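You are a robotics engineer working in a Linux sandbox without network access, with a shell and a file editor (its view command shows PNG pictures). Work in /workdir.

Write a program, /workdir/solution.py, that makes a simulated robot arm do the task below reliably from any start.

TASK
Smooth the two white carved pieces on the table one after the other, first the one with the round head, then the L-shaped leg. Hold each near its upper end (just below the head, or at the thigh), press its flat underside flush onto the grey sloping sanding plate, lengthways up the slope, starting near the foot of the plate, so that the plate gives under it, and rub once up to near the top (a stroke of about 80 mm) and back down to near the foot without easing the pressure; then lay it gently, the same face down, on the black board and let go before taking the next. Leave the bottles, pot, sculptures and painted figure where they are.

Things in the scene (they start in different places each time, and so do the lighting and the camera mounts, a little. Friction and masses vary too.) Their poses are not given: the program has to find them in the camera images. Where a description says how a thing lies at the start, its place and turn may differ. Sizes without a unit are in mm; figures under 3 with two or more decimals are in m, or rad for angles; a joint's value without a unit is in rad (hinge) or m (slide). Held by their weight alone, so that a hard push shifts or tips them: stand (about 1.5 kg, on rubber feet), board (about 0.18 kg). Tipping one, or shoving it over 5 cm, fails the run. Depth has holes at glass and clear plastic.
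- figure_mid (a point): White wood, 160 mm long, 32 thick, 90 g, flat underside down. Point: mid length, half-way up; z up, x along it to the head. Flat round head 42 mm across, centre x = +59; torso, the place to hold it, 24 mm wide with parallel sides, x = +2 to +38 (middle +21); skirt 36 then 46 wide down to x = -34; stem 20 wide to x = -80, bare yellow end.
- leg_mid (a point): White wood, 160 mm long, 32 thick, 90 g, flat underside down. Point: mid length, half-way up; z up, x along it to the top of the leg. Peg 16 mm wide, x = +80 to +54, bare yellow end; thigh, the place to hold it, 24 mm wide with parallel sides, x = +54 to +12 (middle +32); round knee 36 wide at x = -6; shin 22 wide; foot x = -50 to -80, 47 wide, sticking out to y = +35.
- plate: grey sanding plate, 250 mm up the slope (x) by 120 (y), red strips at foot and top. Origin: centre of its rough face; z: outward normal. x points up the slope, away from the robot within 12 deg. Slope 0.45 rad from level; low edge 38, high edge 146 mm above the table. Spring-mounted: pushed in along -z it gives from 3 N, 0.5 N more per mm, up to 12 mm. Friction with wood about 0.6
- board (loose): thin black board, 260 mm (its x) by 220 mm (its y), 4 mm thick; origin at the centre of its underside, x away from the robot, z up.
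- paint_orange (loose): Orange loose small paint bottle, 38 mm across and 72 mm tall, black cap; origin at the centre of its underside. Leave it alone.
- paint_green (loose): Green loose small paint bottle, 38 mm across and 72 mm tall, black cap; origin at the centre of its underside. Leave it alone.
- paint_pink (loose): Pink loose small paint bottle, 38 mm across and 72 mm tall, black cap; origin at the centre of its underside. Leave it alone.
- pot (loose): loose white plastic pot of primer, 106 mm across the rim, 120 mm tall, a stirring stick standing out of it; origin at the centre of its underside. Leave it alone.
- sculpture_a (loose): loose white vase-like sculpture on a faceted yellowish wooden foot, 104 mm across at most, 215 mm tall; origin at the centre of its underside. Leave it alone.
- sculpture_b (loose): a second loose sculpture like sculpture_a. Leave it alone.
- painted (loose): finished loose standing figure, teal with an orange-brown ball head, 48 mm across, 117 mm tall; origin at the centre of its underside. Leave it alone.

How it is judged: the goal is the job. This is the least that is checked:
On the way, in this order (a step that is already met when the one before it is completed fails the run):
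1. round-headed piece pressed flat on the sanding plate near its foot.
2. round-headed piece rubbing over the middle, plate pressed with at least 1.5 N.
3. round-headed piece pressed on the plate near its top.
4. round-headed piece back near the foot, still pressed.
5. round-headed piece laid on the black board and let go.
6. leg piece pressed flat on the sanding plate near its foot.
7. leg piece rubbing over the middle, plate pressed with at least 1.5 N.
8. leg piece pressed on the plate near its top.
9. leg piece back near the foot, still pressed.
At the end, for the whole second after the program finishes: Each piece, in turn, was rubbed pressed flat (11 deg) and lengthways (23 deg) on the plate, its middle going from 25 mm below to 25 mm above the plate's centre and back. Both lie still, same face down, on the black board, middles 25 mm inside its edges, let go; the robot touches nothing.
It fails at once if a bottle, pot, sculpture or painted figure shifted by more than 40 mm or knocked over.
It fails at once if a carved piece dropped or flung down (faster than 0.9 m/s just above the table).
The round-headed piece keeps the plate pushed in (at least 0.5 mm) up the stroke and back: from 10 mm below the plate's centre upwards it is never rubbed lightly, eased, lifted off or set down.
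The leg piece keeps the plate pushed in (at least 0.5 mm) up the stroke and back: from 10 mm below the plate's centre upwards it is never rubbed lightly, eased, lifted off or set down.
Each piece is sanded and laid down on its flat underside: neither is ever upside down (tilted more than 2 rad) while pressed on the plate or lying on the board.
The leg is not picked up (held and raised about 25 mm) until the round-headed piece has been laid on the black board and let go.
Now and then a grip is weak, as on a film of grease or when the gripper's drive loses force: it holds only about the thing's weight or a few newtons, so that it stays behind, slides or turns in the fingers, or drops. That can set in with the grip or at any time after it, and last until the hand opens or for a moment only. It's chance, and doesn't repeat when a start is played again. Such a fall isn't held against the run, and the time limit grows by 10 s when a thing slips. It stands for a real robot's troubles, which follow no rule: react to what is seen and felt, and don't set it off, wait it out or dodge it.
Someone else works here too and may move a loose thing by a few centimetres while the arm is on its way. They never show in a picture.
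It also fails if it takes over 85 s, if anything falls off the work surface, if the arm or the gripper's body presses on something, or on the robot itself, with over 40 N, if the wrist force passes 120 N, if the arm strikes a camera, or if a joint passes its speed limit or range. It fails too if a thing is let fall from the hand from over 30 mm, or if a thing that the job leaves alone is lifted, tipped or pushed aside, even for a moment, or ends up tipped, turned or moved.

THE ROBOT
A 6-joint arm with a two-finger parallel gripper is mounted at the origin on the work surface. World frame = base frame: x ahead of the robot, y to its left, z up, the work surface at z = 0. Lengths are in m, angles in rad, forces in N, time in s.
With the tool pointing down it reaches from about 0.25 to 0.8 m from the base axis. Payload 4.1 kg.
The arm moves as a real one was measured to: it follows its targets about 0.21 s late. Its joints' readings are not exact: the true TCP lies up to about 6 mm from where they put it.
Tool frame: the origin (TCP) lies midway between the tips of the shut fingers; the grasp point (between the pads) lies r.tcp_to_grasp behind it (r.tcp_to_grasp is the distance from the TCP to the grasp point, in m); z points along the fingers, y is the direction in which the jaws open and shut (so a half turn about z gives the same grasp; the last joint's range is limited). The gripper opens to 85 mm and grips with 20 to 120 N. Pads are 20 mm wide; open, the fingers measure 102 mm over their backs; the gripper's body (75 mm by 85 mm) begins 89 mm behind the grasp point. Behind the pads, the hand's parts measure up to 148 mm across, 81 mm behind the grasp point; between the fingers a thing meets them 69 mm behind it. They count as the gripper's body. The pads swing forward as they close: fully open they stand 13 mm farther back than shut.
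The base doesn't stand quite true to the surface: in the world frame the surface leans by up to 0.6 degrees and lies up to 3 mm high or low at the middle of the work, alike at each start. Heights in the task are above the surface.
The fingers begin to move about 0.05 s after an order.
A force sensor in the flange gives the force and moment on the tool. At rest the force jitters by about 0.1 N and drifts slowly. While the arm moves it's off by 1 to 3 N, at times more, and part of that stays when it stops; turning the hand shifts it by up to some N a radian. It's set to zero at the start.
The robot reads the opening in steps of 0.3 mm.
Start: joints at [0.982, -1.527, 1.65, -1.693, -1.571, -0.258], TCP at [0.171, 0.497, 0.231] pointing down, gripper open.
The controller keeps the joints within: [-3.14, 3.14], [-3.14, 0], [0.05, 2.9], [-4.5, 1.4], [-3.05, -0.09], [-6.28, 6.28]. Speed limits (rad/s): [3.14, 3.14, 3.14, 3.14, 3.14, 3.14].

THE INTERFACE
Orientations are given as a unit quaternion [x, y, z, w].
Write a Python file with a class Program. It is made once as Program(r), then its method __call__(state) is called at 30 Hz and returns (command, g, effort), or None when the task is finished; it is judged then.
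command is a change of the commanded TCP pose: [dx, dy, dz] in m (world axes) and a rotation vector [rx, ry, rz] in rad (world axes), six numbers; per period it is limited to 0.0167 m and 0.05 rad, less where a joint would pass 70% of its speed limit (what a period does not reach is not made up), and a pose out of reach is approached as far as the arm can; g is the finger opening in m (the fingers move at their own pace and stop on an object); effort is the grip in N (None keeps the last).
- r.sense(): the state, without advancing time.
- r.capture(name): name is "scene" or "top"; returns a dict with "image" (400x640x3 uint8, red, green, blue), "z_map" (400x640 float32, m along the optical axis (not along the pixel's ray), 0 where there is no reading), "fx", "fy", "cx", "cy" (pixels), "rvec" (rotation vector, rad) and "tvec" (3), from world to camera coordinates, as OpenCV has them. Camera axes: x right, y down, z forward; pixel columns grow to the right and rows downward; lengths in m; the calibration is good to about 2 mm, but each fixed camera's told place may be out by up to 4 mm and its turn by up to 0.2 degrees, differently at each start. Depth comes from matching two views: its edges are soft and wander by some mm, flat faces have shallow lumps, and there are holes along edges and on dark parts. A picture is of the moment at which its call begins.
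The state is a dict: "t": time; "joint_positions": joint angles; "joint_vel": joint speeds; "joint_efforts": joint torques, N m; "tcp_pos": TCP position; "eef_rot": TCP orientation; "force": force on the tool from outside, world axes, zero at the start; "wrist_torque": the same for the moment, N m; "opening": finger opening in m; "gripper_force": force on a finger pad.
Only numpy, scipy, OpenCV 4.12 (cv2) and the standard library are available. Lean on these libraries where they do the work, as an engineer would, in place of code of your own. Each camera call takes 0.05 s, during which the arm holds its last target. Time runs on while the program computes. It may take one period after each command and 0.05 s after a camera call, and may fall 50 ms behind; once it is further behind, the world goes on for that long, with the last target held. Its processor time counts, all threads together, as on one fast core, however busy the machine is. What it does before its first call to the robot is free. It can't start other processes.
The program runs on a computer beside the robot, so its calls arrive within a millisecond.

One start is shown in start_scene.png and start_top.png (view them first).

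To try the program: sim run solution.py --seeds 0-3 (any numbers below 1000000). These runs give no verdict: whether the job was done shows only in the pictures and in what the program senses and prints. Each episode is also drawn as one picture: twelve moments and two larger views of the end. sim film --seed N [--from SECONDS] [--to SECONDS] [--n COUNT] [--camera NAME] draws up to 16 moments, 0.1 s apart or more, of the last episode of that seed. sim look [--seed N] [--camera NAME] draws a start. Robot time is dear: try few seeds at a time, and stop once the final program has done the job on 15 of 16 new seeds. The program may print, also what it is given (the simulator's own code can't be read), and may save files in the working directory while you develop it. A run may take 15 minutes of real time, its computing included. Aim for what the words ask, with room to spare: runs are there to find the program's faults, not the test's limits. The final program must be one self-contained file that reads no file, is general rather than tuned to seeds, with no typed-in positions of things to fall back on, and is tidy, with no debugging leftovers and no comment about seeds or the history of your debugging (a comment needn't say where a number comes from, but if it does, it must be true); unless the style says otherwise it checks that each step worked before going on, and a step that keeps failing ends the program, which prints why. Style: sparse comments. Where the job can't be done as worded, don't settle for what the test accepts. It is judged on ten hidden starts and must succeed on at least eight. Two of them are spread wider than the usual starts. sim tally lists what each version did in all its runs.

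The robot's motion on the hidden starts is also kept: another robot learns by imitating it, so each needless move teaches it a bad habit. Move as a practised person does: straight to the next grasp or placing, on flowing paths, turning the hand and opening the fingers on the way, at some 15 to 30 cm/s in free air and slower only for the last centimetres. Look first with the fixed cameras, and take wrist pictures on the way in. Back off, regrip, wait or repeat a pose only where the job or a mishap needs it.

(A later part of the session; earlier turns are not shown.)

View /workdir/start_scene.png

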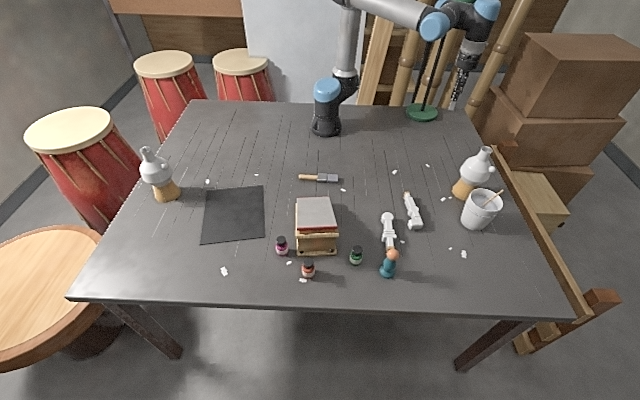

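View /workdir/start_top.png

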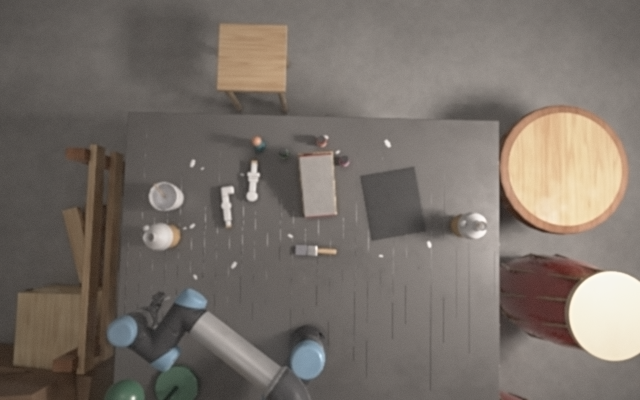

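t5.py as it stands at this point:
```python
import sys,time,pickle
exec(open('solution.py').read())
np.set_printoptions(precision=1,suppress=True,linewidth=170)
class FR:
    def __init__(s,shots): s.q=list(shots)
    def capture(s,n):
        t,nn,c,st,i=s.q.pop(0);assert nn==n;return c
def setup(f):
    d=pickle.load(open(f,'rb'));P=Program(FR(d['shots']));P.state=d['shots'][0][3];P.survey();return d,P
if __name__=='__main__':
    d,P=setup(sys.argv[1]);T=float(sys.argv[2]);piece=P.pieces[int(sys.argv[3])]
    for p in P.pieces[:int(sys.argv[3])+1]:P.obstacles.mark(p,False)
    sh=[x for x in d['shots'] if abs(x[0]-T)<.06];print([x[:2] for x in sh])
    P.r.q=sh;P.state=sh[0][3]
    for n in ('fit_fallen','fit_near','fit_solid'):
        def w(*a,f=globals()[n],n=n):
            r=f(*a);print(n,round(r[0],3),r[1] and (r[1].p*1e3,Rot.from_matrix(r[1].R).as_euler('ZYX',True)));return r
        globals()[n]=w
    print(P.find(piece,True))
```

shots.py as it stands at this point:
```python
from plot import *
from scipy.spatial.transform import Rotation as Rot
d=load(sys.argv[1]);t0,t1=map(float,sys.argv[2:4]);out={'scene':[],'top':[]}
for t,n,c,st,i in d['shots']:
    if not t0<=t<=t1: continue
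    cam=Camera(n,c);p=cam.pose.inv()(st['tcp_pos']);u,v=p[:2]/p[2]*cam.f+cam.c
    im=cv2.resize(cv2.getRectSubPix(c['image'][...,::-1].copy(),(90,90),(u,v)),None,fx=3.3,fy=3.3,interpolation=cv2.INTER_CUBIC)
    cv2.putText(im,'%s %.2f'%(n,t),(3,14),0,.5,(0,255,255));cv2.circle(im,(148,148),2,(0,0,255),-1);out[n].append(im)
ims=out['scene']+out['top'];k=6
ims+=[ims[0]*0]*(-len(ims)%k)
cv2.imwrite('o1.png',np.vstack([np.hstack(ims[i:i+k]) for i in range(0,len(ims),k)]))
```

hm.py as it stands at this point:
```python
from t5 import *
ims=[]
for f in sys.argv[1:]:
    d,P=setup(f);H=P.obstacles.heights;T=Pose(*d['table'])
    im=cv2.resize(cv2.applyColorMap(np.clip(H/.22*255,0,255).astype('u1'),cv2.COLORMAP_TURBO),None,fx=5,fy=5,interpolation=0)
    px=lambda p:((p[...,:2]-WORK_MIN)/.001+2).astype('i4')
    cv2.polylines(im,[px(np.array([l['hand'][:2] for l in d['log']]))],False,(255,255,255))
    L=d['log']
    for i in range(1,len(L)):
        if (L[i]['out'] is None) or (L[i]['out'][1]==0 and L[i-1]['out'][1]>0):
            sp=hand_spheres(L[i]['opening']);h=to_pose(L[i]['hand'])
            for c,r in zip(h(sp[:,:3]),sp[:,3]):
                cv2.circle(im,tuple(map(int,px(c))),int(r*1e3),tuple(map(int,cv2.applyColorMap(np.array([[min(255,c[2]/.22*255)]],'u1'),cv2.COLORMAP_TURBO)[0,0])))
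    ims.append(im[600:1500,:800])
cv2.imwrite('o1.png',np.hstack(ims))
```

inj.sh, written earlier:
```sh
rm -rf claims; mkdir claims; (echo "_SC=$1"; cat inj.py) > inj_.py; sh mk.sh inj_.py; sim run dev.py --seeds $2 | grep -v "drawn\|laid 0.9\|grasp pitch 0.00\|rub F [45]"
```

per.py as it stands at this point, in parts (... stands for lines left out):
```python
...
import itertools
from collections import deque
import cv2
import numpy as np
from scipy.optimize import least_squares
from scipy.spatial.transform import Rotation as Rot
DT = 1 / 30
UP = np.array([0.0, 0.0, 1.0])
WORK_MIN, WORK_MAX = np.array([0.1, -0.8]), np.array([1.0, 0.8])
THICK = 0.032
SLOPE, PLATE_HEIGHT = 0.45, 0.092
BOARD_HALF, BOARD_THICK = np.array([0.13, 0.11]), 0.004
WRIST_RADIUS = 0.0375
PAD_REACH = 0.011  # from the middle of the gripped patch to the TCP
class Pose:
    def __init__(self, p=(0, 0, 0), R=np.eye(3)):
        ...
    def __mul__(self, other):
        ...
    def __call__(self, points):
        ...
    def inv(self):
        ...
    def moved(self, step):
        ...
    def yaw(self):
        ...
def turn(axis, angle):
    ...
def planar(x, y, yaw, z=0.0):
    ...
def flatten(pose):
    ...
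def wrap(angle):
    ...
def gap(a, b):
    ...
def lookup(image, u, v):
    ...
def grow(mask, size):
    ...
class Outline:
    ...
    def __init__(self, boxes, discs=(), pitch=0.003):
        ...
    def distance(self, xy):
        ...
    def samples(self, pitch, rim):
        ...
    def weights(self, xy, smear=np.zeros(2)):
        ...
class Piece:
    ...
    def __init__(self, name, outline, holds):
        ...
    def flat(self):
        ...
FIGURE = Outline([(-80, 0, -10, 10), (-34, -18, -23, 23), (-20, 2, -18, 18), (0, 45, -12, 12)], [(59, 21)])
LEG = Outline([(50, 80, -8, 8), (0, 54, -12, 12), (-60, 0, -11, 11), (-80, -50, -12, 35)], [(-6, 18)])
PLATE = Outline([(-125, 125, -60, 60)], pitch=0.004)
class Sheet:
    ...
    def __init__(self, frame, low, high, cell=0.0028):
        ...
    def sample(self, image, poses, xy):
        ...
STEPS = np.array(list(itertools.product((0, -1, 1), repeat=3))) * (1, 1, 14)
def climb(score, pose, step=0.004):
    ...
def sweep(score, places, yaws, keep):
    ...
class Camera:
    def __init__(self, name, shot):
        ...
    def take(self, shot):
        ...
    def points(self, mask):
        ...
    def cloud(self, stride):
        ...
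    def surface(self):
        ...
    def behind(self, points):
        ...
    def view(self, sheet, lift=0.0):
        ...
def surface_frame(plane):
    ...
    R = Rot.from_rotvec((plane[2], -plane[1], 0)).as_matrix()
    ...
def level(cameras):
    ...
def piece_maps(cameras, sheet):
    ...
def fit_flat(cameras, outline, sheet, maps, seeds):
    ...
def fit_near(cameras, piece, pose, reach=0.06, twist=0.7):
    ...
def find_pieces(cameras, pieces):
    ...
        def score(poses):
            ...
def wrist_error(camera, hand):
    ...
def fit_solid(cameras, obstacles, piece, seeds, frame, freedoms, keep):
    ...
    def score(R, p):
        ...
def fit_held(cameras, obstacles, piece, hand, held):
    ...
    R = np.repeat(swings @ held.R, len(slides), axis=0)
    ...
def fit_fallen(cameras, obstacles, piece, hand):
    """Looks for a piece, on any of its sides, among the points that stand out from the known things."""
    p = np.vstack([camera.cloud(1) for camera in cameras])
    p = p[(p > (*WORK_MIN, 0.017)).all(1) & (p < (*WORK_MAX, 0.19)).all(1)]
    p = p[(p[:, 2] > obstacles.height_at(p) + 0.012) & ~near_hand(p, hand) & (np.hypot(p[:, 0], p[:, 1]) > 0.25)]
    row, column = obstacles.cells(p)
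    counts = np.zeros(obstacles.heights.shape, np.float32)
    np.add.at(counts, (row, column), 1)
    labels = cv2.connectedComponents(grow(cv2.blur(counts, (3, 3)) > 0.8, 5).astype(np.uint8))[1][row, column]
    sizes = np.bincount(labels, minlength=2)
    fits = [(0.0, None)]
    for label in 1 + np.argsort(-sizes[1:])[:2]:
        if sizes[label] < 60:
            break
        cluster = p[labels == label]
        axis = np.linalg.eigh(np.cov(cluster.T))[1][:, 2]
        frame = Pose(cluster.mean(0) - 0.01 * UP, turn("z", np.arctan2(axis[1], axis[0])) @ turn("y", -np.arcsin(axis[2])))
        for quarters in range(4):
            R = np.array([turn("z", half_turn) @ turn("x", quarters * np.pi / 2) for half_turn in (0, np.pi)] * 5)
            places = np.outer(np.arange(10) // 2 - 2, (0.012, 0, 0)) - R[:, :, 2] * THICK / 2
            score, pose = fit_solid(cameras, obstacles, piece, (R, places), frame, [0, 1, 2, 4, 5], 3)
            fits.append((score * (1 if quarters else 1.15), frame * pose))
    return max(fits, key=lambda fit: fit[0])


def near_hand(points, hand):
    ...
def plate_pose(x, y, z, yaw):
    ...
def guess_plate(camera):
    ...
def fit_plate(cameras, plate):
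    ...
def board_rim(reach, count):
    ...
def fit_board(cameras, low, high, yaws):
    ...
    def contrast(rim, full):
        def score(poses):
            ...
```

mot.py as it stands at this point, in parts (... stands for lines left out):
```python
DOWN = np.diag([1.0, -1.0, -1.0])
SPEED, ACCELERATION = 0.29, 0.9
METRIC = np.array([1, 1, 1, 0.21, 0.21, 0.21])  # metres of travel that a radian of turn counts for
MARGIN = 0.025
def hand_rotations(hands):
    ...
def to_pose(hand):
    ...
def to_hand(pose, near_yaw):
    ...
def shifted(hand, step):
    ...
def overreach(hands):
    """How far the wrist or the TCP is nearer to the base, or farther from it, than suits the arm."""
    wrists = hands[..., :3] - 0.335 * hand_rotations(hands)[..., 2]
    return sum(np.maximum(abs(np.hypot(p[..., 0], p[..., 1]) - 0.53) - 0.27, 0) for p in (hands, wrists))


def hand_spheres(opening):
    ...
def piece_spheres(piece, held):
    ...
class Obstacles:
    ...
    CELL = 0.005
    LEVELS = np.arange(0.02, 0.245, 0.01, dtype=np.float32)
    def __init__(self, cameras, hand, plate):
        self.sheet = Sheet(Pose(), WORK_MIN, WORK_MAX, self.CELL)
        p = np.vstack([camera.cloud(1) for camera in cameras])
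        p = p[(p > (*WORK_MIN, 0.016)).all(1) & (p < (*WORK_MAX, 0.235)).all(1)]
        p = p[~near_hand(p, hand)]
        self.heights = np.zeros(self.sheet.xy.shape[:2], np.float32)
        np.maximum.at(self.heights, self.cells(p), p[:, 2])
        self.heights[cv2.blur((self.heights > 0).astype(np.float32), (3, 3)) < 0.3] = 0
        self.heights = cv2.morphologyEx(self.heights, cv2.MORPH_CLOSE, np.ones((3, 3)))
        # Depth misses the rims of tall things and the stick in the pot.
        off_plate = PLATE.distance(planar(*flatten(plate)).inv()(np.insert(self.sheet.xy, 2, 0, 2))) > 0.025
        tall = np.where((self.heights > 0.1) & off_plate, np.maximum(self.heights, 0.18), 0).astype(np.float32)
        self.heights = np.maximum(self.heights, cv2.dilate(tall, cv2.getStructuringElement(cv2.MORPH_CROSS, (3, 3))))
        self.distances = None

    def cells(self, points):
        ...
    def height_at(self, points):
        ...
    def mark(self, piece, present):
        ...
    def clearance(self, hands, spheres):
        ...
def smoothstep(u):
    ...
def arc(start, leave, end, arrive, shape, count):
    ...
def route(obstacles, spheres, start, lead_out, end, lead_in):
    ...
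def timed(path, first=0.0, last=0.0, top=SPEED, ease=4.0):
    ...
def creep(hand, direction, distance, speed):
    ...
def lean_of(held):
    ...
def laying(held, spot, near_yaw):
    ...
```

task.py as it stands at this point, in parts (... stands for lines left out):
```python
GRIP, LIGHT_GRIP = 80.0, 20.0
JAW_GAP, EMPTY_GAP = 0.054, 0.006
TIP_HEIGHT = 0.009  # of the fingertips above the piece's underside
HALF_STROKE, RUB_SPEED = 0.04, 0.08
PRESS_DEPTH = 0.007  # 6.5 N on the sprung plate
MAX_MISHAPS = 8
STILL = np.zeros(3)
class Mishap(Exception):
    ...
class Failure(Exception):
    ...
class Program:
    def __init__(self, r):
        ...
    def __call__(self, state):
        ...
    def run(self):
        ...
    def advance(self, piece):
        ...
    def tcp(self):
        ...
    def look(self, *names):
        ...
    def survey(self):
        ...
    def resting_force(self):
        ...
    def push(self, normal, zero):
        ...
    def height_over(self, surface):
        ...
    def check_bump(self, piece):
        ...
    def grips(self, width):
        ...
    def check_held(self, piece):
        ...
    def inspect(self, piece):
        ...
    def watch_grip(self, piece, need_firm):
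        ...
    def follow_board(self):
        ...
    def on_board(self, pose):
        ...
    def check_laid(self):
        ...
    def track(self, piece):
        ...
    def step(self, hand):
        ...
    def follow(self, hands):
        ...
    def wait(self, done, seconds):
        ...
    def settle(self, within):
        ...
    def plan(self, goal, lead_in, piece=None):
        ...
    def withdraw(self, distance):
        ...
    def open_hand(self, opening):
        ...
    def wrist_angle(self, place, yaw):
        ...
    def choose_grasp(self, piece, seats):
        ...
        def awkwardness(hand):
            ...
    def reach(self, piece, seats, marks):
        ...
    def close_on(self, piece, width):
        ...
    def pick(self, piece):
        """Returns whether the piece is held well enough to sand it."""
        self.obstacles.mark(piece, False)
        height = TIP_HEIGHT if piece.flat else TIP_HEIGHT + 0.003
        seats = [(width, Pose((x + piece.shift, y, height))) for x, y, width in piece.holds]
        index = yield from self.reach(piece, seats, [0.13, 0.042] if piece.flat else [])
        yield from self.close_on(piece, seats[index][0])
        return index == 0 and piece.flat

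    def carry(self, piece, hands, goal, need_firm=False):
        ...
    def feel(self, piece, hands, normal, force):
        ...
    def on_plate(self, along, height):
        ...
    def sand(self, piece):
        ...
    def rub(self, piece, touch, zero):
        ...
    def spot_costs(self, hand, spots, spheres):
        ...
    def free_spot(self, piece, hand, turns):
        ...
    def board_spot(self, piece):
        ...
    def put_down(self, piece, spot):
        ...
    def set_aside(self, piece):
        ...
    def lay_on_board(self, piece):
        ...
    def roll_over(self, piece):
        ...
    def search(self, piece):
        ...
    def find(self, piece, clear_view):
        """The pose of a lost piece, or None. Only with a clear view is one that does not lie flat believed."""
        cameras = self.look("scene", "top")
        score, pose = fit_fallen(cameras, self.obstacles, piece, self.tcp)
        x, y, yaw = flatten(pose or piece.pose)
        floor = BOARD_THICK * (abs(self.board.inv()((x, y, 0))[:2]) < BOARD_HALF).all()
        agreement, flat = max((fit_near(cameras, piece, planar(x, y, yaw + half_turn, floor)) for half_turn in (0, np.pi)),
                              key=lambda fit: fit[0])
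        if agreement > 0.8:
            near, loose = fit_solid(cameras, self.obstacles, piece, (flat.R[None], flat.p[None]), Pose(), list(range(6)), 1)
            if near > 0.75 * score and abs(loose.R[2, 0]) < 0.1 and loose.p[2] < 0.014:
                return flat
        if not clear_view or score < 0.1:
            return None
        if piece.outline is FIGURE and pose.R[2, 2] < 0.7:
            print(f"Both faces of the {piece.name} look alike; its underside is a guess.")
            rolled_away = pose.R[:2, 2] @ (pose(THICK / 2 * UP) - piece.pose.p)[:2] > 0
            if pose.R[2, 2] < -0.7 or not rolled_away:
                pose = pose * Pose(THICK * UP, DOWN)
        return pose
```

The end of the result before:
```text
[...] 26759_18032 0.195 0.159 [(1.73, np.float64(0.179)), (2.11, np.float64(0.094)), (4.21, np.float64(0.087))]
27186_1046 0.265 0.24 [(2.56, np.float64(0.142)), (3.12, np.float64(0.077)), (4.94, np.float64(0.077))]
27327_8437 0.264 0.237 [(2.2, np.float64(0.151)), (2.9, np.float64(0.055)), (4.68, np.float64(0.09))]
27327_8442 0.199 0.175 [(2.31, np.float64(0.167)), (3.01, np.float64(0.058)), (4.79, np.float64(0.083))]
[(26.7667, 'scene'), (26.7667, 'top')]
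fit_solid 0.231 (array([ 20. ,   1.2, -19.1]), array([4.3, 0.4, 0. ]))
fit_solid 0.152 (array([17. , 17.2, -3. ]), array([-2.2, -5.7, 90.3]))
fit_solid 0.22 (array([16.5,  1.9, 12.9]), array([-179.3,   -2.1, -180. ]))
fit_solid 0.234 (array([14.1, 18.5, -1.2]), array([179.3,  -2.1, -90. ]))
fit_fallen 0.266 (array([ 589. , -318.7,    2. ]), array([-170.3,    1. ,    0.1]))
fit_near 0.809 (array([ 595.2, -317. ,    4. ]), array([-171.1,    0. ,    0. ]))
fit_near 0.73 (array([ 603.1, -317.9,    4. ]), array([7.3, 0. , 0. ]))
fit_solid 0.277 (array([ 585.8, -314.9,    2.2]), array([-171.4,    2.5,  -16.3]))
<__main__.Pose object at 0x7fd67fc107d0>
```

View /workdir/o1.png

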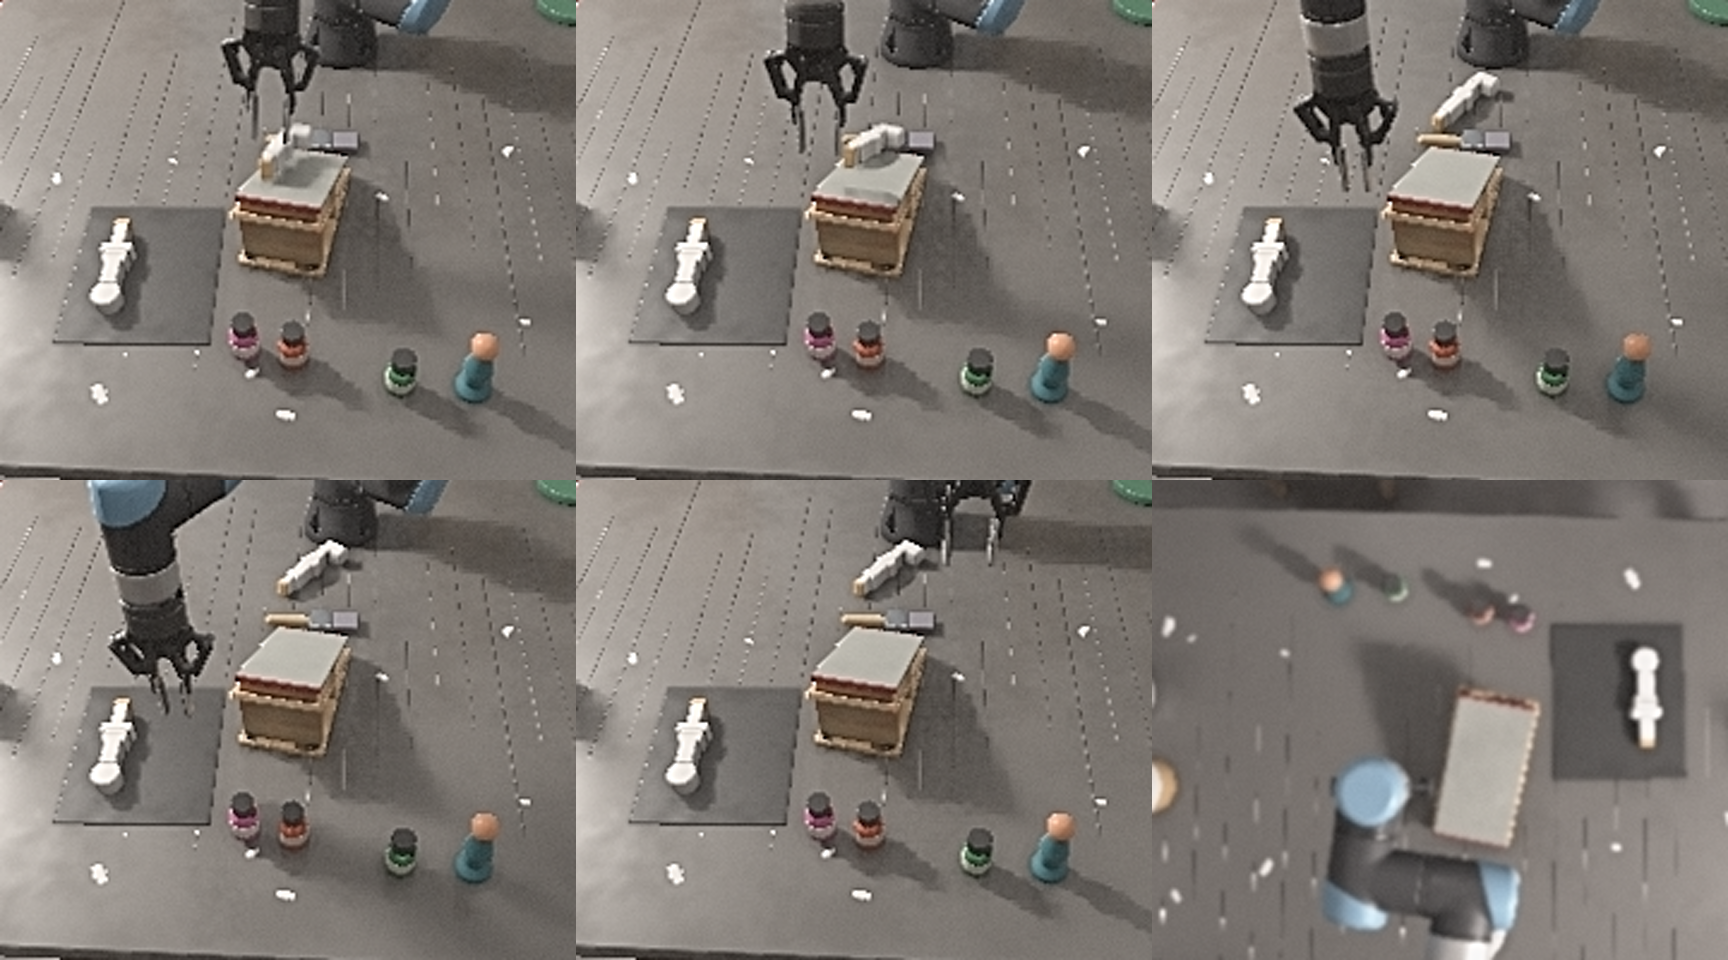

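```bash
cd /workdir; cat > t12.py <<'E'
from t5 import *
d,P=setup('logs/27334_8440.pkl');ims=[]
pts={0:P.pieces[0].pose.p,12.5:(.286,-.206,.02),18.2:(.228,-.196,.02),37.7:P.board((0,-.045,0))}
for T,p in pts.items():
  for t,n,c,st,i in d['shots']:
    if abs(t-T)<.3 or (T>30 and 25<t<26.9):
        cam=P.cameras[n=='top'];q=cam.pose.inv()(p);u,v=q[:2]/q[2]*cam.f+cam.c
        im=cv2.resize(cv2.getRectSubPix(c['image'][...,::-1].copy(),(64,64),(u,v)),None,fx=6,fy=6,interpolation=cv2.INTER_LANCZOS4)
        cv2.putText(im,'%s %.1f'%(n,t),(3,14),0,.5,(0,255,255));ims.append(im)
ims=(ims+[ims[0]*0]*8)[:8]
cv2.imwrite('o1.png',np.vstack([np.hstack(ims[:4]),np.hstack(ims[4:])]))
E
python3 t12.py; sim film --seed 17 --from 9.5 --to 10.7 --n 12
```

View /workdir/o1.png

```text
picture: /workdir/pics/part_2_17.png
```

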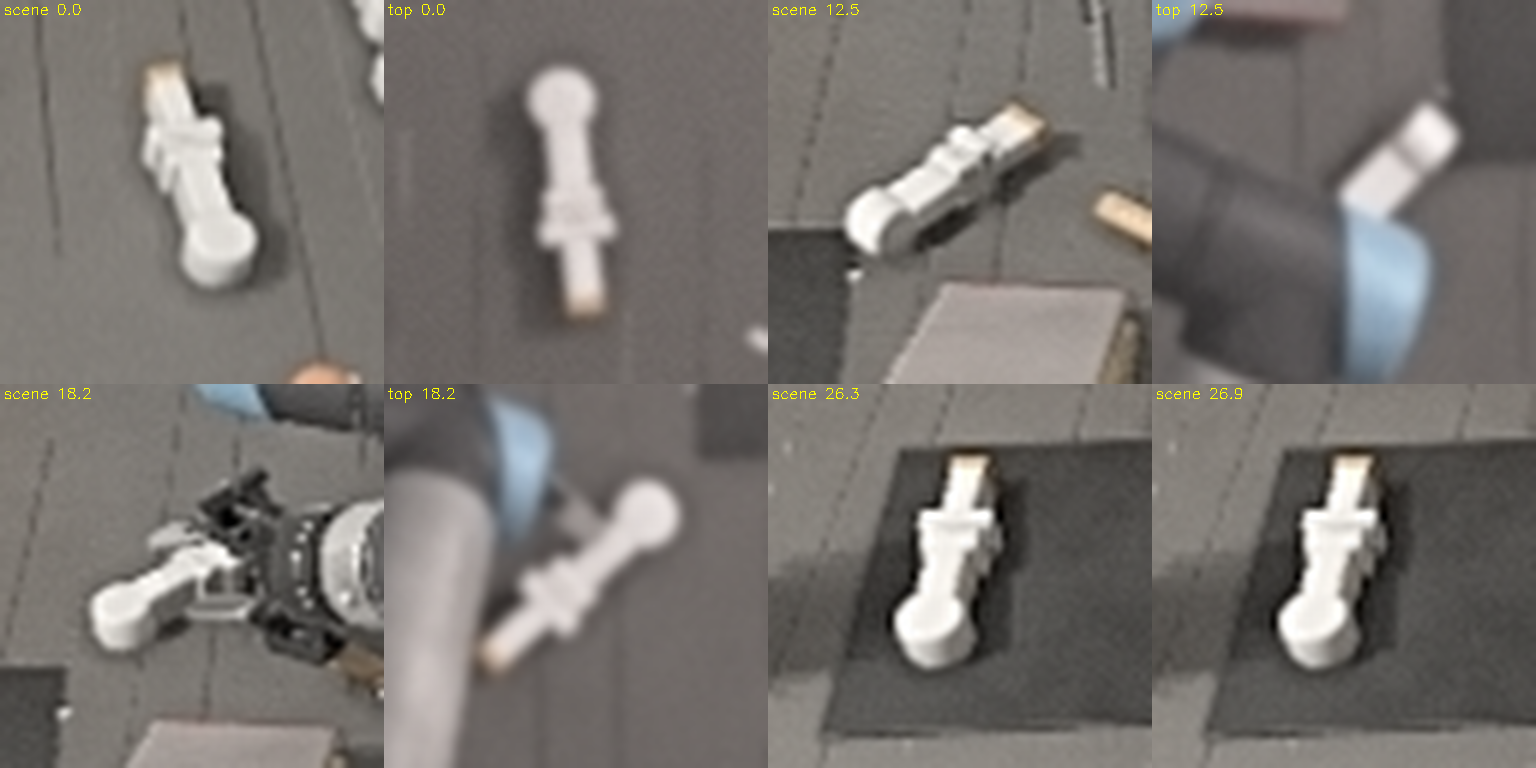

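```bash
cd /workdir; cat > t13.py <<'E'
from t5 import *
import glob
ims=[]
def prof(cam,pose,tag):
    h,c=cam.view(Sheet(pose,(-.09,-.03),(.09,.03),.001),.032)
    g=c.astype('f4').mean(2);p=g[22:39].mean(0);seg=p[62:98]
    r=(seg-cv2.GaussianBlur(p[None],(0,0),4)[0][62:98]).std()
    im=cv2.resize(np.clip((g-np.median(p[20:160]))*3+170,0,255).astype('u1'),None,fx=1.6,fy=1.6);cv2.putText(im,'%s %.1f'%(tag,r),(2,12),0,.45,255);ims.append(im)
for f in sorted(glob.glob('logs/2[67]*.pkl'))[4:]:
    d,P=setup(f);fig=P.pieces[0];cam=P.cameras[0];prof(cam,fit_near([cam],fig,fig.pose,0)[1],f[5:10]+'s')
    for t,n,c,st,i in d['shots'][::-1]:
        if n=='scene' and 'reach' in d['log'][i-1]['note'] and t>12:
            cam.take(c);a,q=fit_near([cam],fig,planar(*P.board((0,-.045,0))[:2],P.board.yaw,.004))
            if a>.9: prof(cam,q,f[5:10]+'b');break
ims+=[ims[0]*0]*(-len(ims)%6)
cv2.imwrite('o1.png',np.vstack([np.hstack(ims[i:i+6]) for i in range(0,len(ims),6)]))
E
python3 t13.py
```

View /workdir/o1.png

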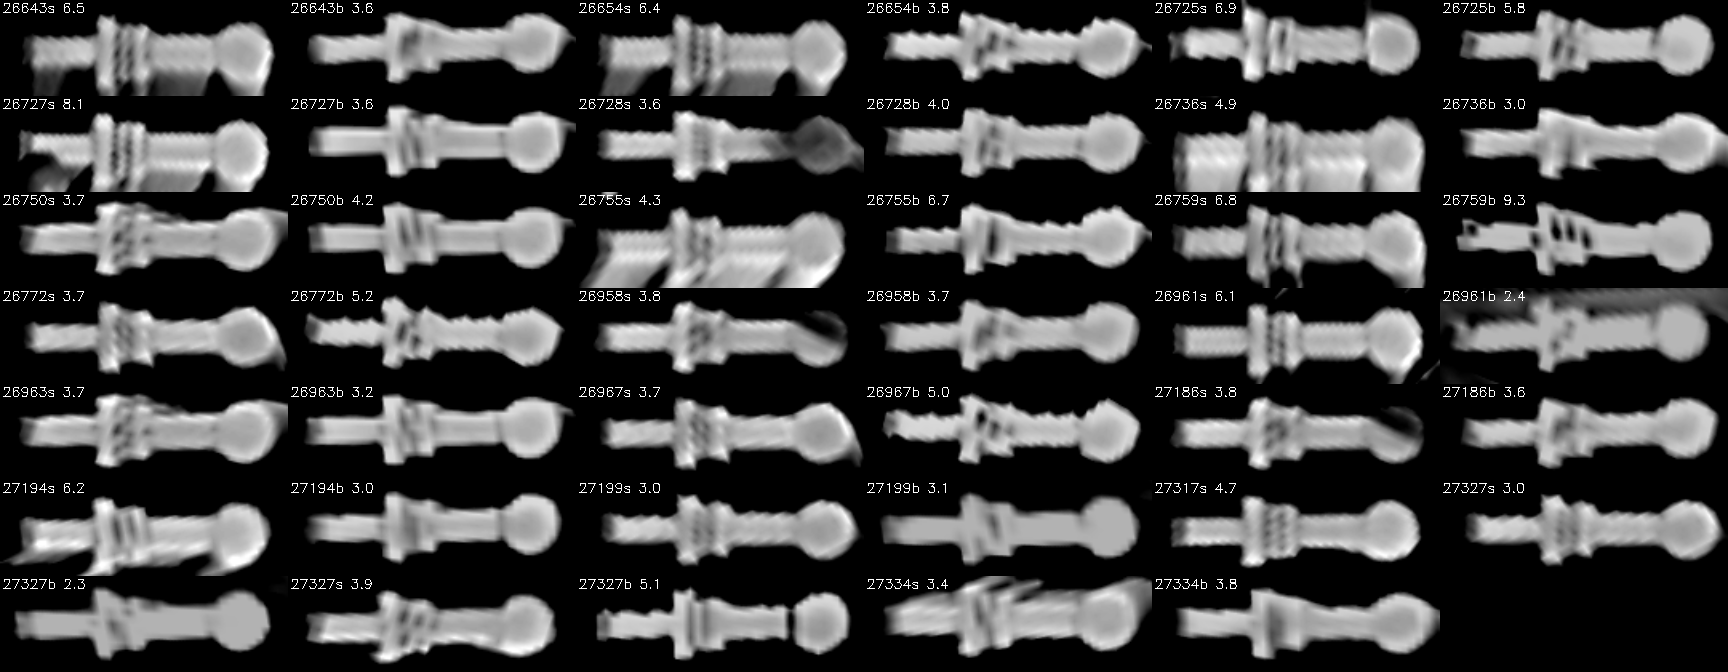

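```bash
cd /workdir; python3 - <<'E'
def sub(s,a,b):
    assert a in s,a
    return s.replace(a,b)
s=open('per.py').read()
s=sub(s,"""    p = p[(p[:, 2] > obstacles.height_at(p) + 0.012) & ~near_hand(p, hand) & (np.hypot(p[:, 0], p[:, 1]) > 0.25)]
""","""    on_arm = near_hand(p, hand) | (np.hypot(p[:, 0], p[:, 1]) < np.where(p[:, 2] > 0.06, 0.27, 0.12))
    p = p[(p[:, 2] > obstacles.height_at(p) + 0.012) & ~on_arm]
""")
open('per.py','w').write(s)
s=open('mot.py').read()
s=sub(s,"""    \"\"\"How far the wrist or the TCP is nearer to the base, or farther from it, than suits the arm.\"\"\"
""","""    \"\"\"How far the wrist is nearer to the base, or farther from it, than suits the arm.\"\"\"
""")
s=sub(s,"return sum(np.maximum(abs(np.hypot(p[..., 0], p[..., 1]) - 0.53) - 0.27, 0) for p in (hands, wrists))","return np.maximum(abs(np.hypot(wrists[..., 0], wrists[..., 1]) - 0.53) - 0.27, 0)")
s=sub(s,"        p = p[~near_hand(p, hand)]\n","        p = p[~near_hand(p, hand) & (np.hypot(p[:, 0], p[:, 1]) > 0.24)]\n")
open('mot.py','w').write(s)
s=open('task.py').read()
s=sub(s,"[0.13, 0.042]","[0.1, 0.042]")
s=sub(s,"if near > 0.75 * score and","if near > max(0.75 * score, 0.08) and")
open('task.py','w').write(s)
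E
sh inj.sh "[(0,'sand',1.0,.0239,9),(1,'sand',1.0,.0238,6),(0,'sand',0.9,.0238,999),(1,'put_down',0.7,.045,14)]" 18-21
```

```text
seed 18: ran (32.73 s, 0.53 s of it while the program computed)
  peaks (forces smoothed over 0.04 s; joint_speed as a share of its limit): {'wrist_N': 14.48, 'joint_speed': 0.34}; upsets: ['figure was moved 35 mm at 2.2 s']
  printed:
    SCENARIO (0, 'sand', 1.0, 0.0239, 9)
      t=2.4 moved [30.8 16.  -0.8]
      inspect 0.30 lean -0 [-7.  2.  1.] world [-7.  2. -1.]
      INJECT 5.0 [0.488 0.136 0.129]
      inspect 0.23 lean 0 [-1.  1.  2.] world [-1.  1. -2.]
    5.2 s: the grip gave way.
      inspect 0.26 lean 0 [0. 1. 2.] world [-1. -0. -2.]
      t=7.1 release at 1.0
      t=7.9 find False (array([464., 132.,   0.]), array([110.,   0.,   0.]))
      inspect 0.32 lean 1 [-5.  3.  3.] world [-4.  5. -3.]
      t=12.4 touch 2.2
      t=17.9 release at 6.4
      inspect 0.31 lean 1 [3. 3. 3.] world [-4.  1. -3.]
      t=25.0 touch 0.9
      t=30.5 release at 5.7
    Both pieces are sanded and lie on the board.
    log /workdir/logs/27448_16284.pkl
seed 19: ran (61.42 s, 1.13 s of it while the program computed)
  peaks (forces smoothed over 0.04 s; joint_speed as a share of its limit): {'wrist_N': 29.93, 'joint_speed': 0.53}
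  printed:
    SCENARIO (0, 'sand', 0.9, 0.0238, 999)
      inspect 0.33 lean -0 [-4. -2.  2.] world [-4. -0. -2.]
      INJECT 4.8 [0.521 0.093 0.079]
      inspect 0.31 lean 0 [-6. -2.  2.] world [-5. -4. -1.]
    5.0 s: the grip gave way.
      t=6.7 release at 0.4
      t=7.5 find False (array([536.,  94.,   0.]), array([-117.,    0.,    0.]))
      inspect 0.42 lean 1 [-1.  0.  2.] world [-0. -2. -2.]
      t=11.7 touch 1.4
      t=17.0 release at 5.5
      grasp 0 pitch 0.38 jaws 0.054 clear 0.021
      inspect 0.36 lean -22 [ 4. -1.  2.] world [-3. -1. -3.]
    26.3 s: the hand met something.
      inspect 0.23 lean -24 [-1. -4. -1.] world [0. 4. 1.]
    28.5 s: the hand met something.
      inspect 0.31 lean -19 [-2. -1.  2.] world [-3.  1. -1.]
      t=29.9 release at 2.9
      t=32.2 find False (array([586., 341.,   0.]), array([37.,  0.,  0.]))
    36.8 s: the grip on the leg is wrong (0 mm, 0 N).
      t=38.9 find False (array([588., 341.,   0.]), array([37.,  0.,  0.]))
    41.5 s: the grip on the leg is wrong (0 mm, 0 N).
      t=43.5 find False (array([587., 341.,   0.]), array([35.,  0.,  0.]))
    46.1 s: the grip on the leg is wrong (0 mm, 0 N).
      t=48.2 find False (array([586., 342.,   0.]), array([36.,  0.,  0.]))
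    50.8 s: the grip on the leg is wrong (0 mm, 0 N).
      t=52.9 find False (array([588., 341.,   0.]), array([38.,  0.,  0.]))
    55.5 s: the grip on the leg is wrong (0 mm, 0 N).
      t=57.5 find False (array([586., 341.,   0.]), array([36.,  0.,  0.]))
    60.1 s: the grip on the leg is wrong (0 mm, 0 N).
    Stopped: too many mishaps, the last being that the grip on the leg is wrong (0 mm, 0 N).
    log /workdir/logs/27469_16283.pkl
seed 20: ran (40.34 s, 0.59 s of it while the program computed)
  peaks (forces smoothed over 0.04 s; joint_speed as a share of its limit): {'wrist_N': 36.18, 'joint_speed': 0.56}; upsets: ['figure was moved 26 mm at 1.3 s']
  printed:
    SCENARIO (1, 'sand', 1.0, 0.0238, 6)
      t=1.8 moved [-20.9  15.4   0.8]
      inspect 0.42 lean 1 [-4.  1.  3.] world [-3. -3. -3.]
      t=7.2 touch -0.3
      t=12.9 release at 3.8
      inspect 0.18 lean -23 [-2.  4. 10.] world [  2.   5. -10.]
    17.2 s: the leg shifted in the fingers.
      INJECT 17.5 [0.62  0.09  0.127]
      inspect 0.17 lean -35 [-1.  5. -2.] world [-0.  5.  2.]
      inspect 0.15 lean -1 [-2. -1. -8.] world [ 3. -0.  8.]
    17.9 s: the leg shifted in the fingers.
      inspect 0.14 lean 3 [-3. -3. -3.] world [ 4. -2.  3.]
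      t=19.8 release at -0.6
      t=20.6 find False (array([611., 124.,   0.]), array([11.,  0.,  0.]))
      inspect 0.20 lean -33 [ 6.  4. 15.] world [ -6.   3. -15.]
    22.8 s: the leg shifted in the fingers.
      inspect 0.15 lean -43 [-11.  -4.   8.] world [ 9. -8. -8.]
      inspect 0.15 lean -6 [-6. -0. -6.] world [ 7. -4.  2.]
    25.7 s: the leg has not come to lie.
      inspect 0.15 lean -0 [-9. -4. -2.] world [ 6. -8. -0.]
      t=27.6 release at 1.5
      t=28.4 find False (array([597., 159.,   0.]), array([-35.,   0.,   0.]))
      inspect 0.22 lean 3 [-2. -4.  1.] world [ 0. -5. -1.]
      t=32.6 touch 0.1
      t=38.2 release at 4.0
    Both pieces are sanded and lie on the board.
    log /workdir/logs/27457_16285.pkl
seed 21: ran (34.92 s, 0.57 s of it while the program computed)
  peaks (forces smoothed over 0.04 s; joint_speed as a share of its limit): {'wrist_N': 26.08, 'joint_speed': 0.59}
  printed:
    SCENARIO (1, 'put_down', 0.7, 0.045, 14)
      inspect 0.35 lean -2 [ 2. -2.  0.] world [-3.  0. -0.]
      t=7.7 touch 1.3
      t=13.3 release at 6.2
      inspect 0.43 lean 0 [-1. -3.  2.] world [-3. -0. -2.]
      t=20.5 touch 1.0
      INJECT 23.9 [ 0.427 -0.125  0.153]
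      inspect -0.06 lean 19 [37. 14. -8.] world [-35.  20.  -6.]
      inspect -0.06 lean -27 [24. 18.  6.] world [-18.  22. -12.]
      inspect 0.09 lean 61 [24.  4.  6.] world [-21.   8. -10.]
    24.6 s: the leg shifted in the fingers.
    24.8 s: the leg slipped out of the fingers.
      t=24.9 find False None
      t=26.7 find True (array([ 204., -117.,    0.]), array([-30.,   0.,   0.]))
      inspect 0.20 lean 0 [4. 0. 3.] world [-4.  2. -3.]
      t=32.7 release at 5.4
    Both pieces are sanded and lie on the board.
    log /workdir/logs/27449_16287.pkl
4 run
```

```bash
cd /workdir; python3 - <<'E'
import pickle,numpy as np
np.set_printoptions(precision=3,suppress=True,linewidth=190)
d=pickle.load(open('logs/27469_16283.pkl','rb'))
for l in d['log'][::4]:
    if 21<l['t']<27.5: print(round(l['t'],2),l['tcp_pos'],l['hand'],l['joint_positions'],l['force'].round(1))
E
python3 shots.py logs/27457_16285.pkl 16 28; python3 hm.py logs/27469_16283.pkl; mv o1.png o2.png;  python3 shots.py logs/27457_16285.pkl 16 28
```

View /workdir/o1.png

```text
21.12 [0.381 0.418 0.022] [0.377 0.421 0.011 3.048 0.38  0.   ] [ 0.74  -1.279  2.094 -2.641 -1.839 -2.342] [-0.5 -0.3 -0.5]
21.26 [0.383 0.418 0.016] [0.377 0.421 0.011 3.048 0.38  0.   ] [ 0.737 -1.264  2.096 -2.658 -1.839 -2.345] [-1.   0.3 -1.1]
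21.39 [0.384 0.418 0.014] [0.377 0.421 0.011 3.048 0.38  0.   ] [ 0.736 -1.258  2.096 -2.665 -1.838 -2.346] [-0.9 -0.3 -0.6]
21.52 [0.384 0.418 0.013] [0.377 0.421 0.011 3.048 0.38  0.   ] [ 0.735 -1.256  2.096 -2.667 -1.838 -2.347] [-4.3 -2.  11.5]
21.66 [0.385 0.418 0.013] [0.377 0.421 0.012 3.048 0.38  0.   ] [ 0.735 -1.256  2.096 -2.669 -1.839 -2.347] [-3.  -1.2  7.8]
21.79 [0.384 0.418 0.014] [0.377 0.421 0.028 3.048 0.38  0.   ] [ 0.735 -1.258  2.096 -2.665 -1.838 -2.347] [-1.4 -0.5 -2.6]
21.93 [0.384 0.418 0.021] [0.378 0.418 0.042 3.068 0.377 0.   ] [ 0.735 -1.272  2.09  -2.643 -1.838 -2.347] [-0.8 -1.2 -2.2]
22.06 [0.385 0.417 0.034] [0.382 0.404 0.05  3.153 0.365 0.   ] [ 0.73  -1.3    2.083 -2.613 -1.833 -2.361] [-1.4  0.3 -1.4]
22.19 [0.387 0.409 0.044] [0.388 0.382 0.059 3.286 0.345 0.   ] [ 0.703 -1.336  2.096 -2.603 -1.809 -2.433] [-0.8 -0.1 -1.9]
22.32 [0.392 0.393 0.053] [0.394 0.359 0.066 3.424 0.325 0.   ] [ 0.648 -1.385  2.129 -2.604 -1.757 -2.579] [-1.   0.2 -1.7]
22.51 [0.4   0.365 0.064] [0.4   0.336 0.072 3.562 0.304 0.   ] [ 0.546 -1.455  2.175 -2.594 -1.668 -2.831] [-1.1 -1.  -1.6]
22.64 [0.404 0.347 0.069] [0.407 0.313 0.077 3.701 0.284 0.   ] [ 0.478 -1.494  2.196 -2.573 -1.61  -3.   ] [-1.6  0.1 -1.3]
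22.77 [0.41  0.326 0.074] [0.413 0.29  0.082 3.84  0.264 0.   ] [ 0.4   -1.532  2.209 -2.532 -1.55  -3.196] [-1.1  0.1 -1.9]
22.91 [0.416 0.303 0.079] [0.42  0.266 0.087 3.979 0.243 0.   ] [ 0.319 -1.562  2.21  -2.473 -1.495 -3.404] [-1.1 -0.9 -2. ]
23.04 [0.423 0.281 0.084] [0.426 0.243 0.092 4.118 0.223 0.   ] [ 0.242 -1.584  2.199 -2.402 -1.45  -3.616] [-0.8 -1.  -1.8]
23.18 [0.429 0.257 0.089] [0.432 0.22  0.096 4.257 0.202 0.   ] [ 0.171 -1.596  2.179 -2.326 -1.419 -3.825] [-0.6 -0.2 -1.3]
23.31 [0.436 0.234 0.093] [0.439 0.197 0.1   4.397 0.182 0.   ] [ 0.108 -1.6    2.152 -2.249 -1.402 -4.029] [-0.6 -0.8 -1. ]
23.44 [0.443 0.211 0.097] [0.446 0.174 0.104 4.536 0.161 0.   ] [ 0.053 -1.596  2.12  -2.176 -1.397 -4.227] [-0.1 -1.7 -1.1]
23.57 [0.449 0.188 0.101] [0.452 0.15  0.107 4.675 0.141 0.   ] [ 0.005 -1.587  2.085 -2.111 -1.402 -4.418] [-1.2 -1.9 -3.1]
23.71 [0.456 0.165 0.105] [0.459 0.127 0.111 4.815 0.121 0.   ] [-0.037 -1.575  2.05  -2.054 -1.415 -4.602] [ 0.1 -0.9 -1.7]
23.84 [0.462 0.142 0.108] [0.465 0.104 0.114 4.954 0.1   0.   ] [-0.075 -1.562  2.017 -2.008 -1.435 -4.781] [-0.7 -2.  -1.3]
23.98 [0.469 0.119 0.111] [0.472 0.081 0.117 5.093 0.08  0.   ] [-0.109 -1.548  1.987 -1.973 -1.458 -4.956] [ 0.1 -0.8 -0.8]
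24.11 [0.476 0.095 0.114] [0.479 0.057 0.12  5.233 0.059 0.   ] [-0.141 -1.536  1.961 -1.949 -1.482 -5.127] [ 0.2 -2.  -1.4]
24.24 [0.482 0.072 0.117] [0.486 0.034 0.122 5.372 0.039 0.   ] [-0.173 -1.525  1.939 -1.935 -1.507 -5.298] [ 0.1 -0.8 -1.1]
24.38 [0.489 0.049 0.12 ] [0.493 0.011 0.124 5.511 0.018 0.   ] [-0.204 -1.515  1.922 -1.931 -1.529 -5.468] [ 0.  -1.6 -1.3]
24.51 [0.496 0.026 0.122] [ 0.5   -0.012  0.126  5.651 -0.002  0.   ] [-0.236 -1.507  1.909 -1.936 -1.548 -5.64 ] [ 0.4 -0.6 -1.9]
24.64 [0.503 0.002 0.124] [ 0.508 -0.036  0.127  5.79  -0.023  0.   ] [-0.27  -1.499  1.899 -1.949 -1.562 -5.813] [ 1.1 -0.8 -2.1]
24.77 [ 0.511 -0.021  0.125] [ 0.516 -0.059  0.127  5.928 -0.043  0.   ] [-0.306 -1.491  1.892 -1.967 -1.57  -5.988] [ 1.1 -1.  -1.6]
24.91 [ 0.519 -0.042  0.125] [ 0.523 -0.078  0.125  6.042 -0.06   0.   ] [-0.338 -1.48   1.884 -1.99  -1.575 -6.153] [ 0.  -2.7 -0.8]
25.04 [ 0.533 -0.045  0.124] [ 0.529 -0.089  0.12   6.105 -0.069  0.   ] [-0.326 -1.454  1.863 -2.013 -1.589 -6.239] [-0.4 -1.6 -1. ]
25.18 [ 0.547 -0.038  0.122] [ 0.534 -0.091  0.111  6.113 -0.07   0.   ] [-0.296 -1.426  1.842 -2.035 -1.605 -6.269] [ 1.1 -0.6 -1. ]
25.31 [ 0.557 -0.033  0.116] [ 0.537 -0.092  0.105  6.113 -0.07   0.   ] [-0.277 -1.401  1.833 -2.057 -1.614 -6.278] [ 1.3 -0.5 -1.4]
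25.44 [ 0.562 -0.032  0.109] [ 0.538 -0.092  0.102  6.113 -0.07   0.   ] [-0.27  -1.383  1.831 -2.075 -1.618 -6.28 ] [ 0.5 -0.3 -1.8]
25.57 [ 0.565 -0.032  0.104] [ 0.54  -0.092  0.099  6.113 -0.07   0.   ] [-0.268 -1.371  1.831 -2.088 -1.619 -6.281] [ 0.4 -1.1 -1.2]
25.71 [ 0.567 -0.032  0.1  ] [ 0.541 -0.093  0.096  6.113 -0.07   0.   ] [-0.267 -1.362  1.831 -2.097 -1.619 -6.281] [ 0.6 -1.1 -1.2]
25.84 [ 0.569 -0.032  0.097] [ 0.543 -0.093  0.093  6.113 -0.07   0.   ] [-0.267 -1.355  1.831 -2.104 -1.619 -6.281] [-1.6 -0.2  2.2]
25.98 [ 0.57  -0.032  0.094] [ 0.544 -0.093  0.09   6.113 -0.07   0.   ] [-0.266 -1.349  1.832 -2.111 -1.619 -6.28 ] [-2.8  0.3  3.5]
26.11 [ 0.571 -0.032  0.091] [ 0.545 -0.093  0.087  6.113 -0.07   0.   ] [-0.266 -1.342  1.832 -2.118 -1.619 -6.28 ] [-3.5  0.5  4.9]
26.24 [ 0.573 -0.033  0.088] [ 0.547 -0.094  0.084  6.113 -0.07   0.   ] [-0.266 -1.336  1.832 -2.125 -1.619 -6.28 ] [-4.2  0.5  6.1]
26.43 [ 0.576 -0.029  0.086] [ 0.565 -0.029  0.101  6.014 -0.07  -0.048] [-0.253 -1.326  1.825 -2.129 -1.629 -6.253] [-3.7 -1.9  6. ]
26.56 [ 0.583 -0.006  0.089] [ 0.565 -0.029  0.122  6.014 -0.07  -0.048] [-0.199 -1.306  1.788 -2.1   -1.652 -6.159] [ 1.2 -0.8 -2.1]
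26.69 [0.59  0.016 0.105] [ 0.566 -0.025  0.133  6.039 -0.051 -0.046] [-0.152 -1.303  1.737 -2.047 -1.667 -6.091] [ 1.1 -0.2 -0.5]
26.82 [0.593 0.026 0.12 ] [ 0.566 -0.012  0.132  6.115  0.006 -0.04 ] [-0.132 -1.305  1.696 -1.994 -1.669 -6.075] [ 0.8 -0.5 -1. ]
26.96 [0.594 0.036 0.127] [ 0.568  0.008  0.121  6.228  0.091 -0.031] [-0.118 -1.291  1.649 -1.932 -1.663 -6.102] [ 0.6 -1.5 -0.9]
27.09 [0.595 0.051 0.124] [ 0.569  0.027  0.106  6.341  0.175 -0.022] [-0.096 -1.25   1.587 -1.854 -1.656 -6.163] [ 0.9 -0.8 -0.9]
27.23 [0.596 0.07  0.114] [ 0.57   0.045  0.088  6.448  0.255 -0.013] [-0.064 -1.188  1.515 -1.772 -1.655 -6.231] [ 1.  -2.2 -0.5]
27.36 [0.598 0.098 0.099] [ 0.571  0.062  0.066  6.547  0.329 -0.005] [-0.011 -1.111  1.433 -1.689 -1.667 -6.265] [ 0.7  0.4 -1. ]
27.49 [0.598 0.129 0.08 ] [ 0.571  0.072  0.047  6.604  0.372 -0.001] [ 0.051 -1.025  1.347 -1.613 -1.686 -6.277] [ 1.7  0.2 -1.8]
```

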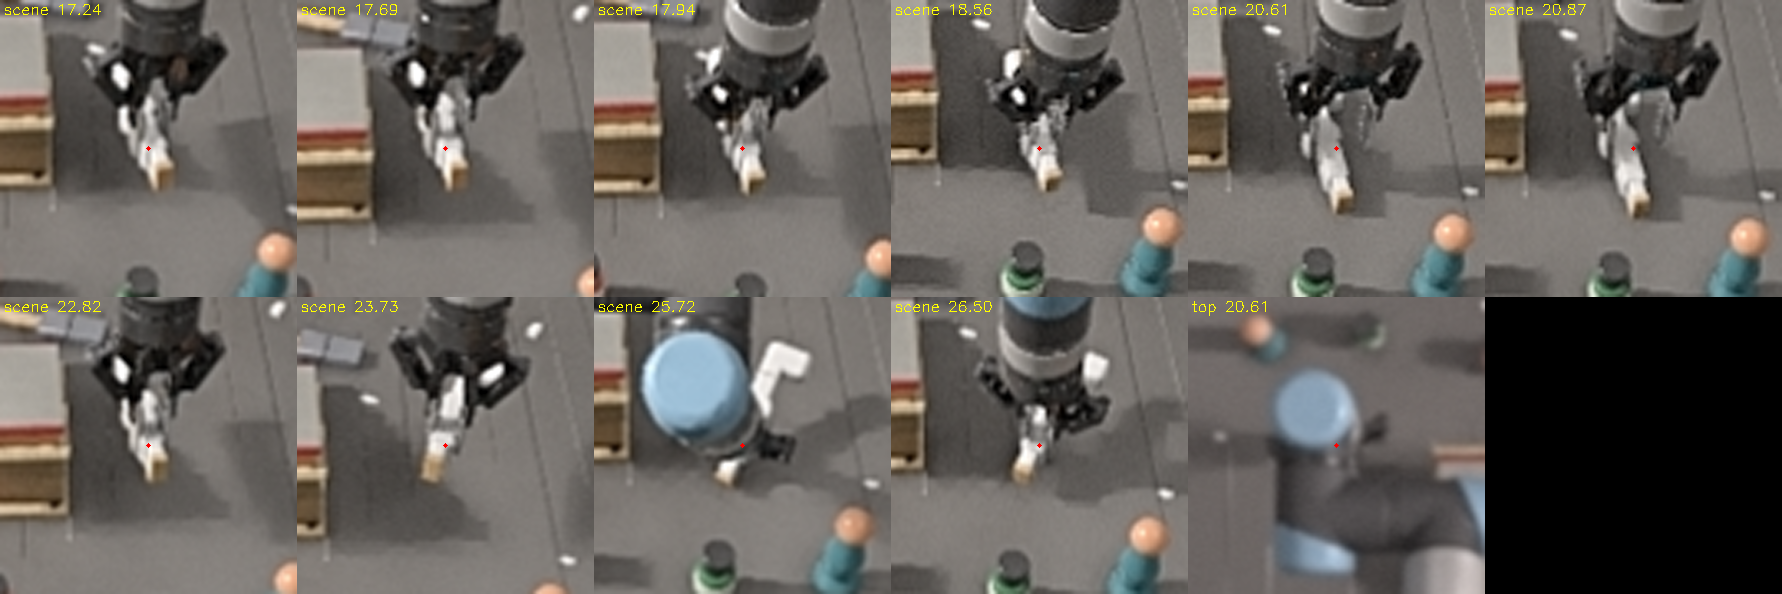

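```bash
cd /workdir; cat > t14.py <<'E'
from t5 import *
import glob
cases=[]
for f in sorted(glob.glob('logs/2[67]*.pkl'))[2:]:
    d,P=setup(f);L=d['log'];cam=P.cameras[0]
    for p in P.pieces:P.obstacles.mark(p,False)
    held=None;last=None
    for t,n,c,st,i in d['shots'][2:]:
        if n!='scene':continue
        note=L[i-1]['note'];P.state=st
        if note.endswith('reach'): last=c;held=None;continue
        if st['opening']>.03 or st['opening']<.01 or last is None: continue
        if held is None:
            j=max(k for k in range(1,i) if L[k]['gripper_force']>5 and 'close_on' in L[k]['note']);h=to_pose(L[j]['hand']);cam.take(last)
            o=[(fit_near([cam],p,planar(*h.p[:2],h.yaw+a)*Pose((-p.holds[0,0],0,0)),0),p) for p in P.pieces for a in (0,np.pi)]
            (a,q),piece=max(o,key=lambda x:x[0][0])
            if a<.85: last=None;continue
            held=h.inv()*q;held.p[1]=0
        cam.take(c)
        cases.append((f[5:10],t,note[-22:],c,cam.pose,cam.scale,P.obstacles.heights,piece.outline is LEG,P.tcp,held.p,held.R,min(l['gripper_force'] for l in L[j+2:i])))
pickle.dump([c[:4]+((c[4].p,c[4].R),)+c[5:8]+((c[8].p,c[8].R),)+c[9:] for c in cases],open('cases.pk','wb'))
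E
python3 t14.py; cat > t15.py <<'E'
from t5 import *
d,P=setup('logs/26642_10952.pkl');cam=P.cameras[0]
for f,t,note,c,cp,sc,H,leg,tcp,hp,hR,fmin in pickle.load(open('cases.pk','rb')):
    cam.pose,cam.scale=Pose(*cp),sc;cam.take(c);P.obstacles.heights=H;piece=P.pieces[leg];held=Pose(hp,hR);tcp=Pose(*tcp)
    s,h=fit_held([cam],P.obstacles,piece,tcp,held);pad=held.inv()(-PAD_REACH*UP)
    s0,h0=fit_solid([cam],P.obstacles,piece,(np.array([held.R]*2),held.p+[(0,.004,.002),(0,-.004,.002)]),tcp,[0,1],2)
    dl=np.degrees(lean_of(h)-lean_of(held));dz=(h(pad)-held(pad))[2]*1e3
    if abs(dl)>7 or abs(dz)>6 or fmin<70: print(f,'%.1f'%t,note,'leg' if leg else 'fig','yaw %.0f'%np.degrees((tcp*held).yaw),'best %.2f same %.2f'%(s,s0),'lean %.0f dz %.0f'%(dl,dz),'fmin %.0f'%fmin)
E
python3 t15.py
```

```text
Traceback (most recent call last):
  File "/workdir/t14.py", line 20, in <module>
    cases.append((f[5:10],t,note[-22:],c,cam.pose,cam.scale,P.obstacles.heights,piece.outline is LEG,P.tcp,held.p,held.R,min(l['gripper_force'] for l in L[j+2:i])))
                                                                                                                         ~~~^^^^^^^^^^^^^^^^^^^^^^^^^^^^^^^^^^^^^^
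ValueError: min() iterable argument is empty
Traceback (most recent call last):
  File "/workdir/t15.py", line 3, in <module>
    for f,t,note,c,cp,sc,H,leg,tcp,hp,hR,fmin in pickle.load(open('cases.pk','rb')):
                                                             ~~~~^^^^^^^^^^^^^^^^^
FileNotFoundError: [Errno 2] No such file or directory: 'cases.pk'
```

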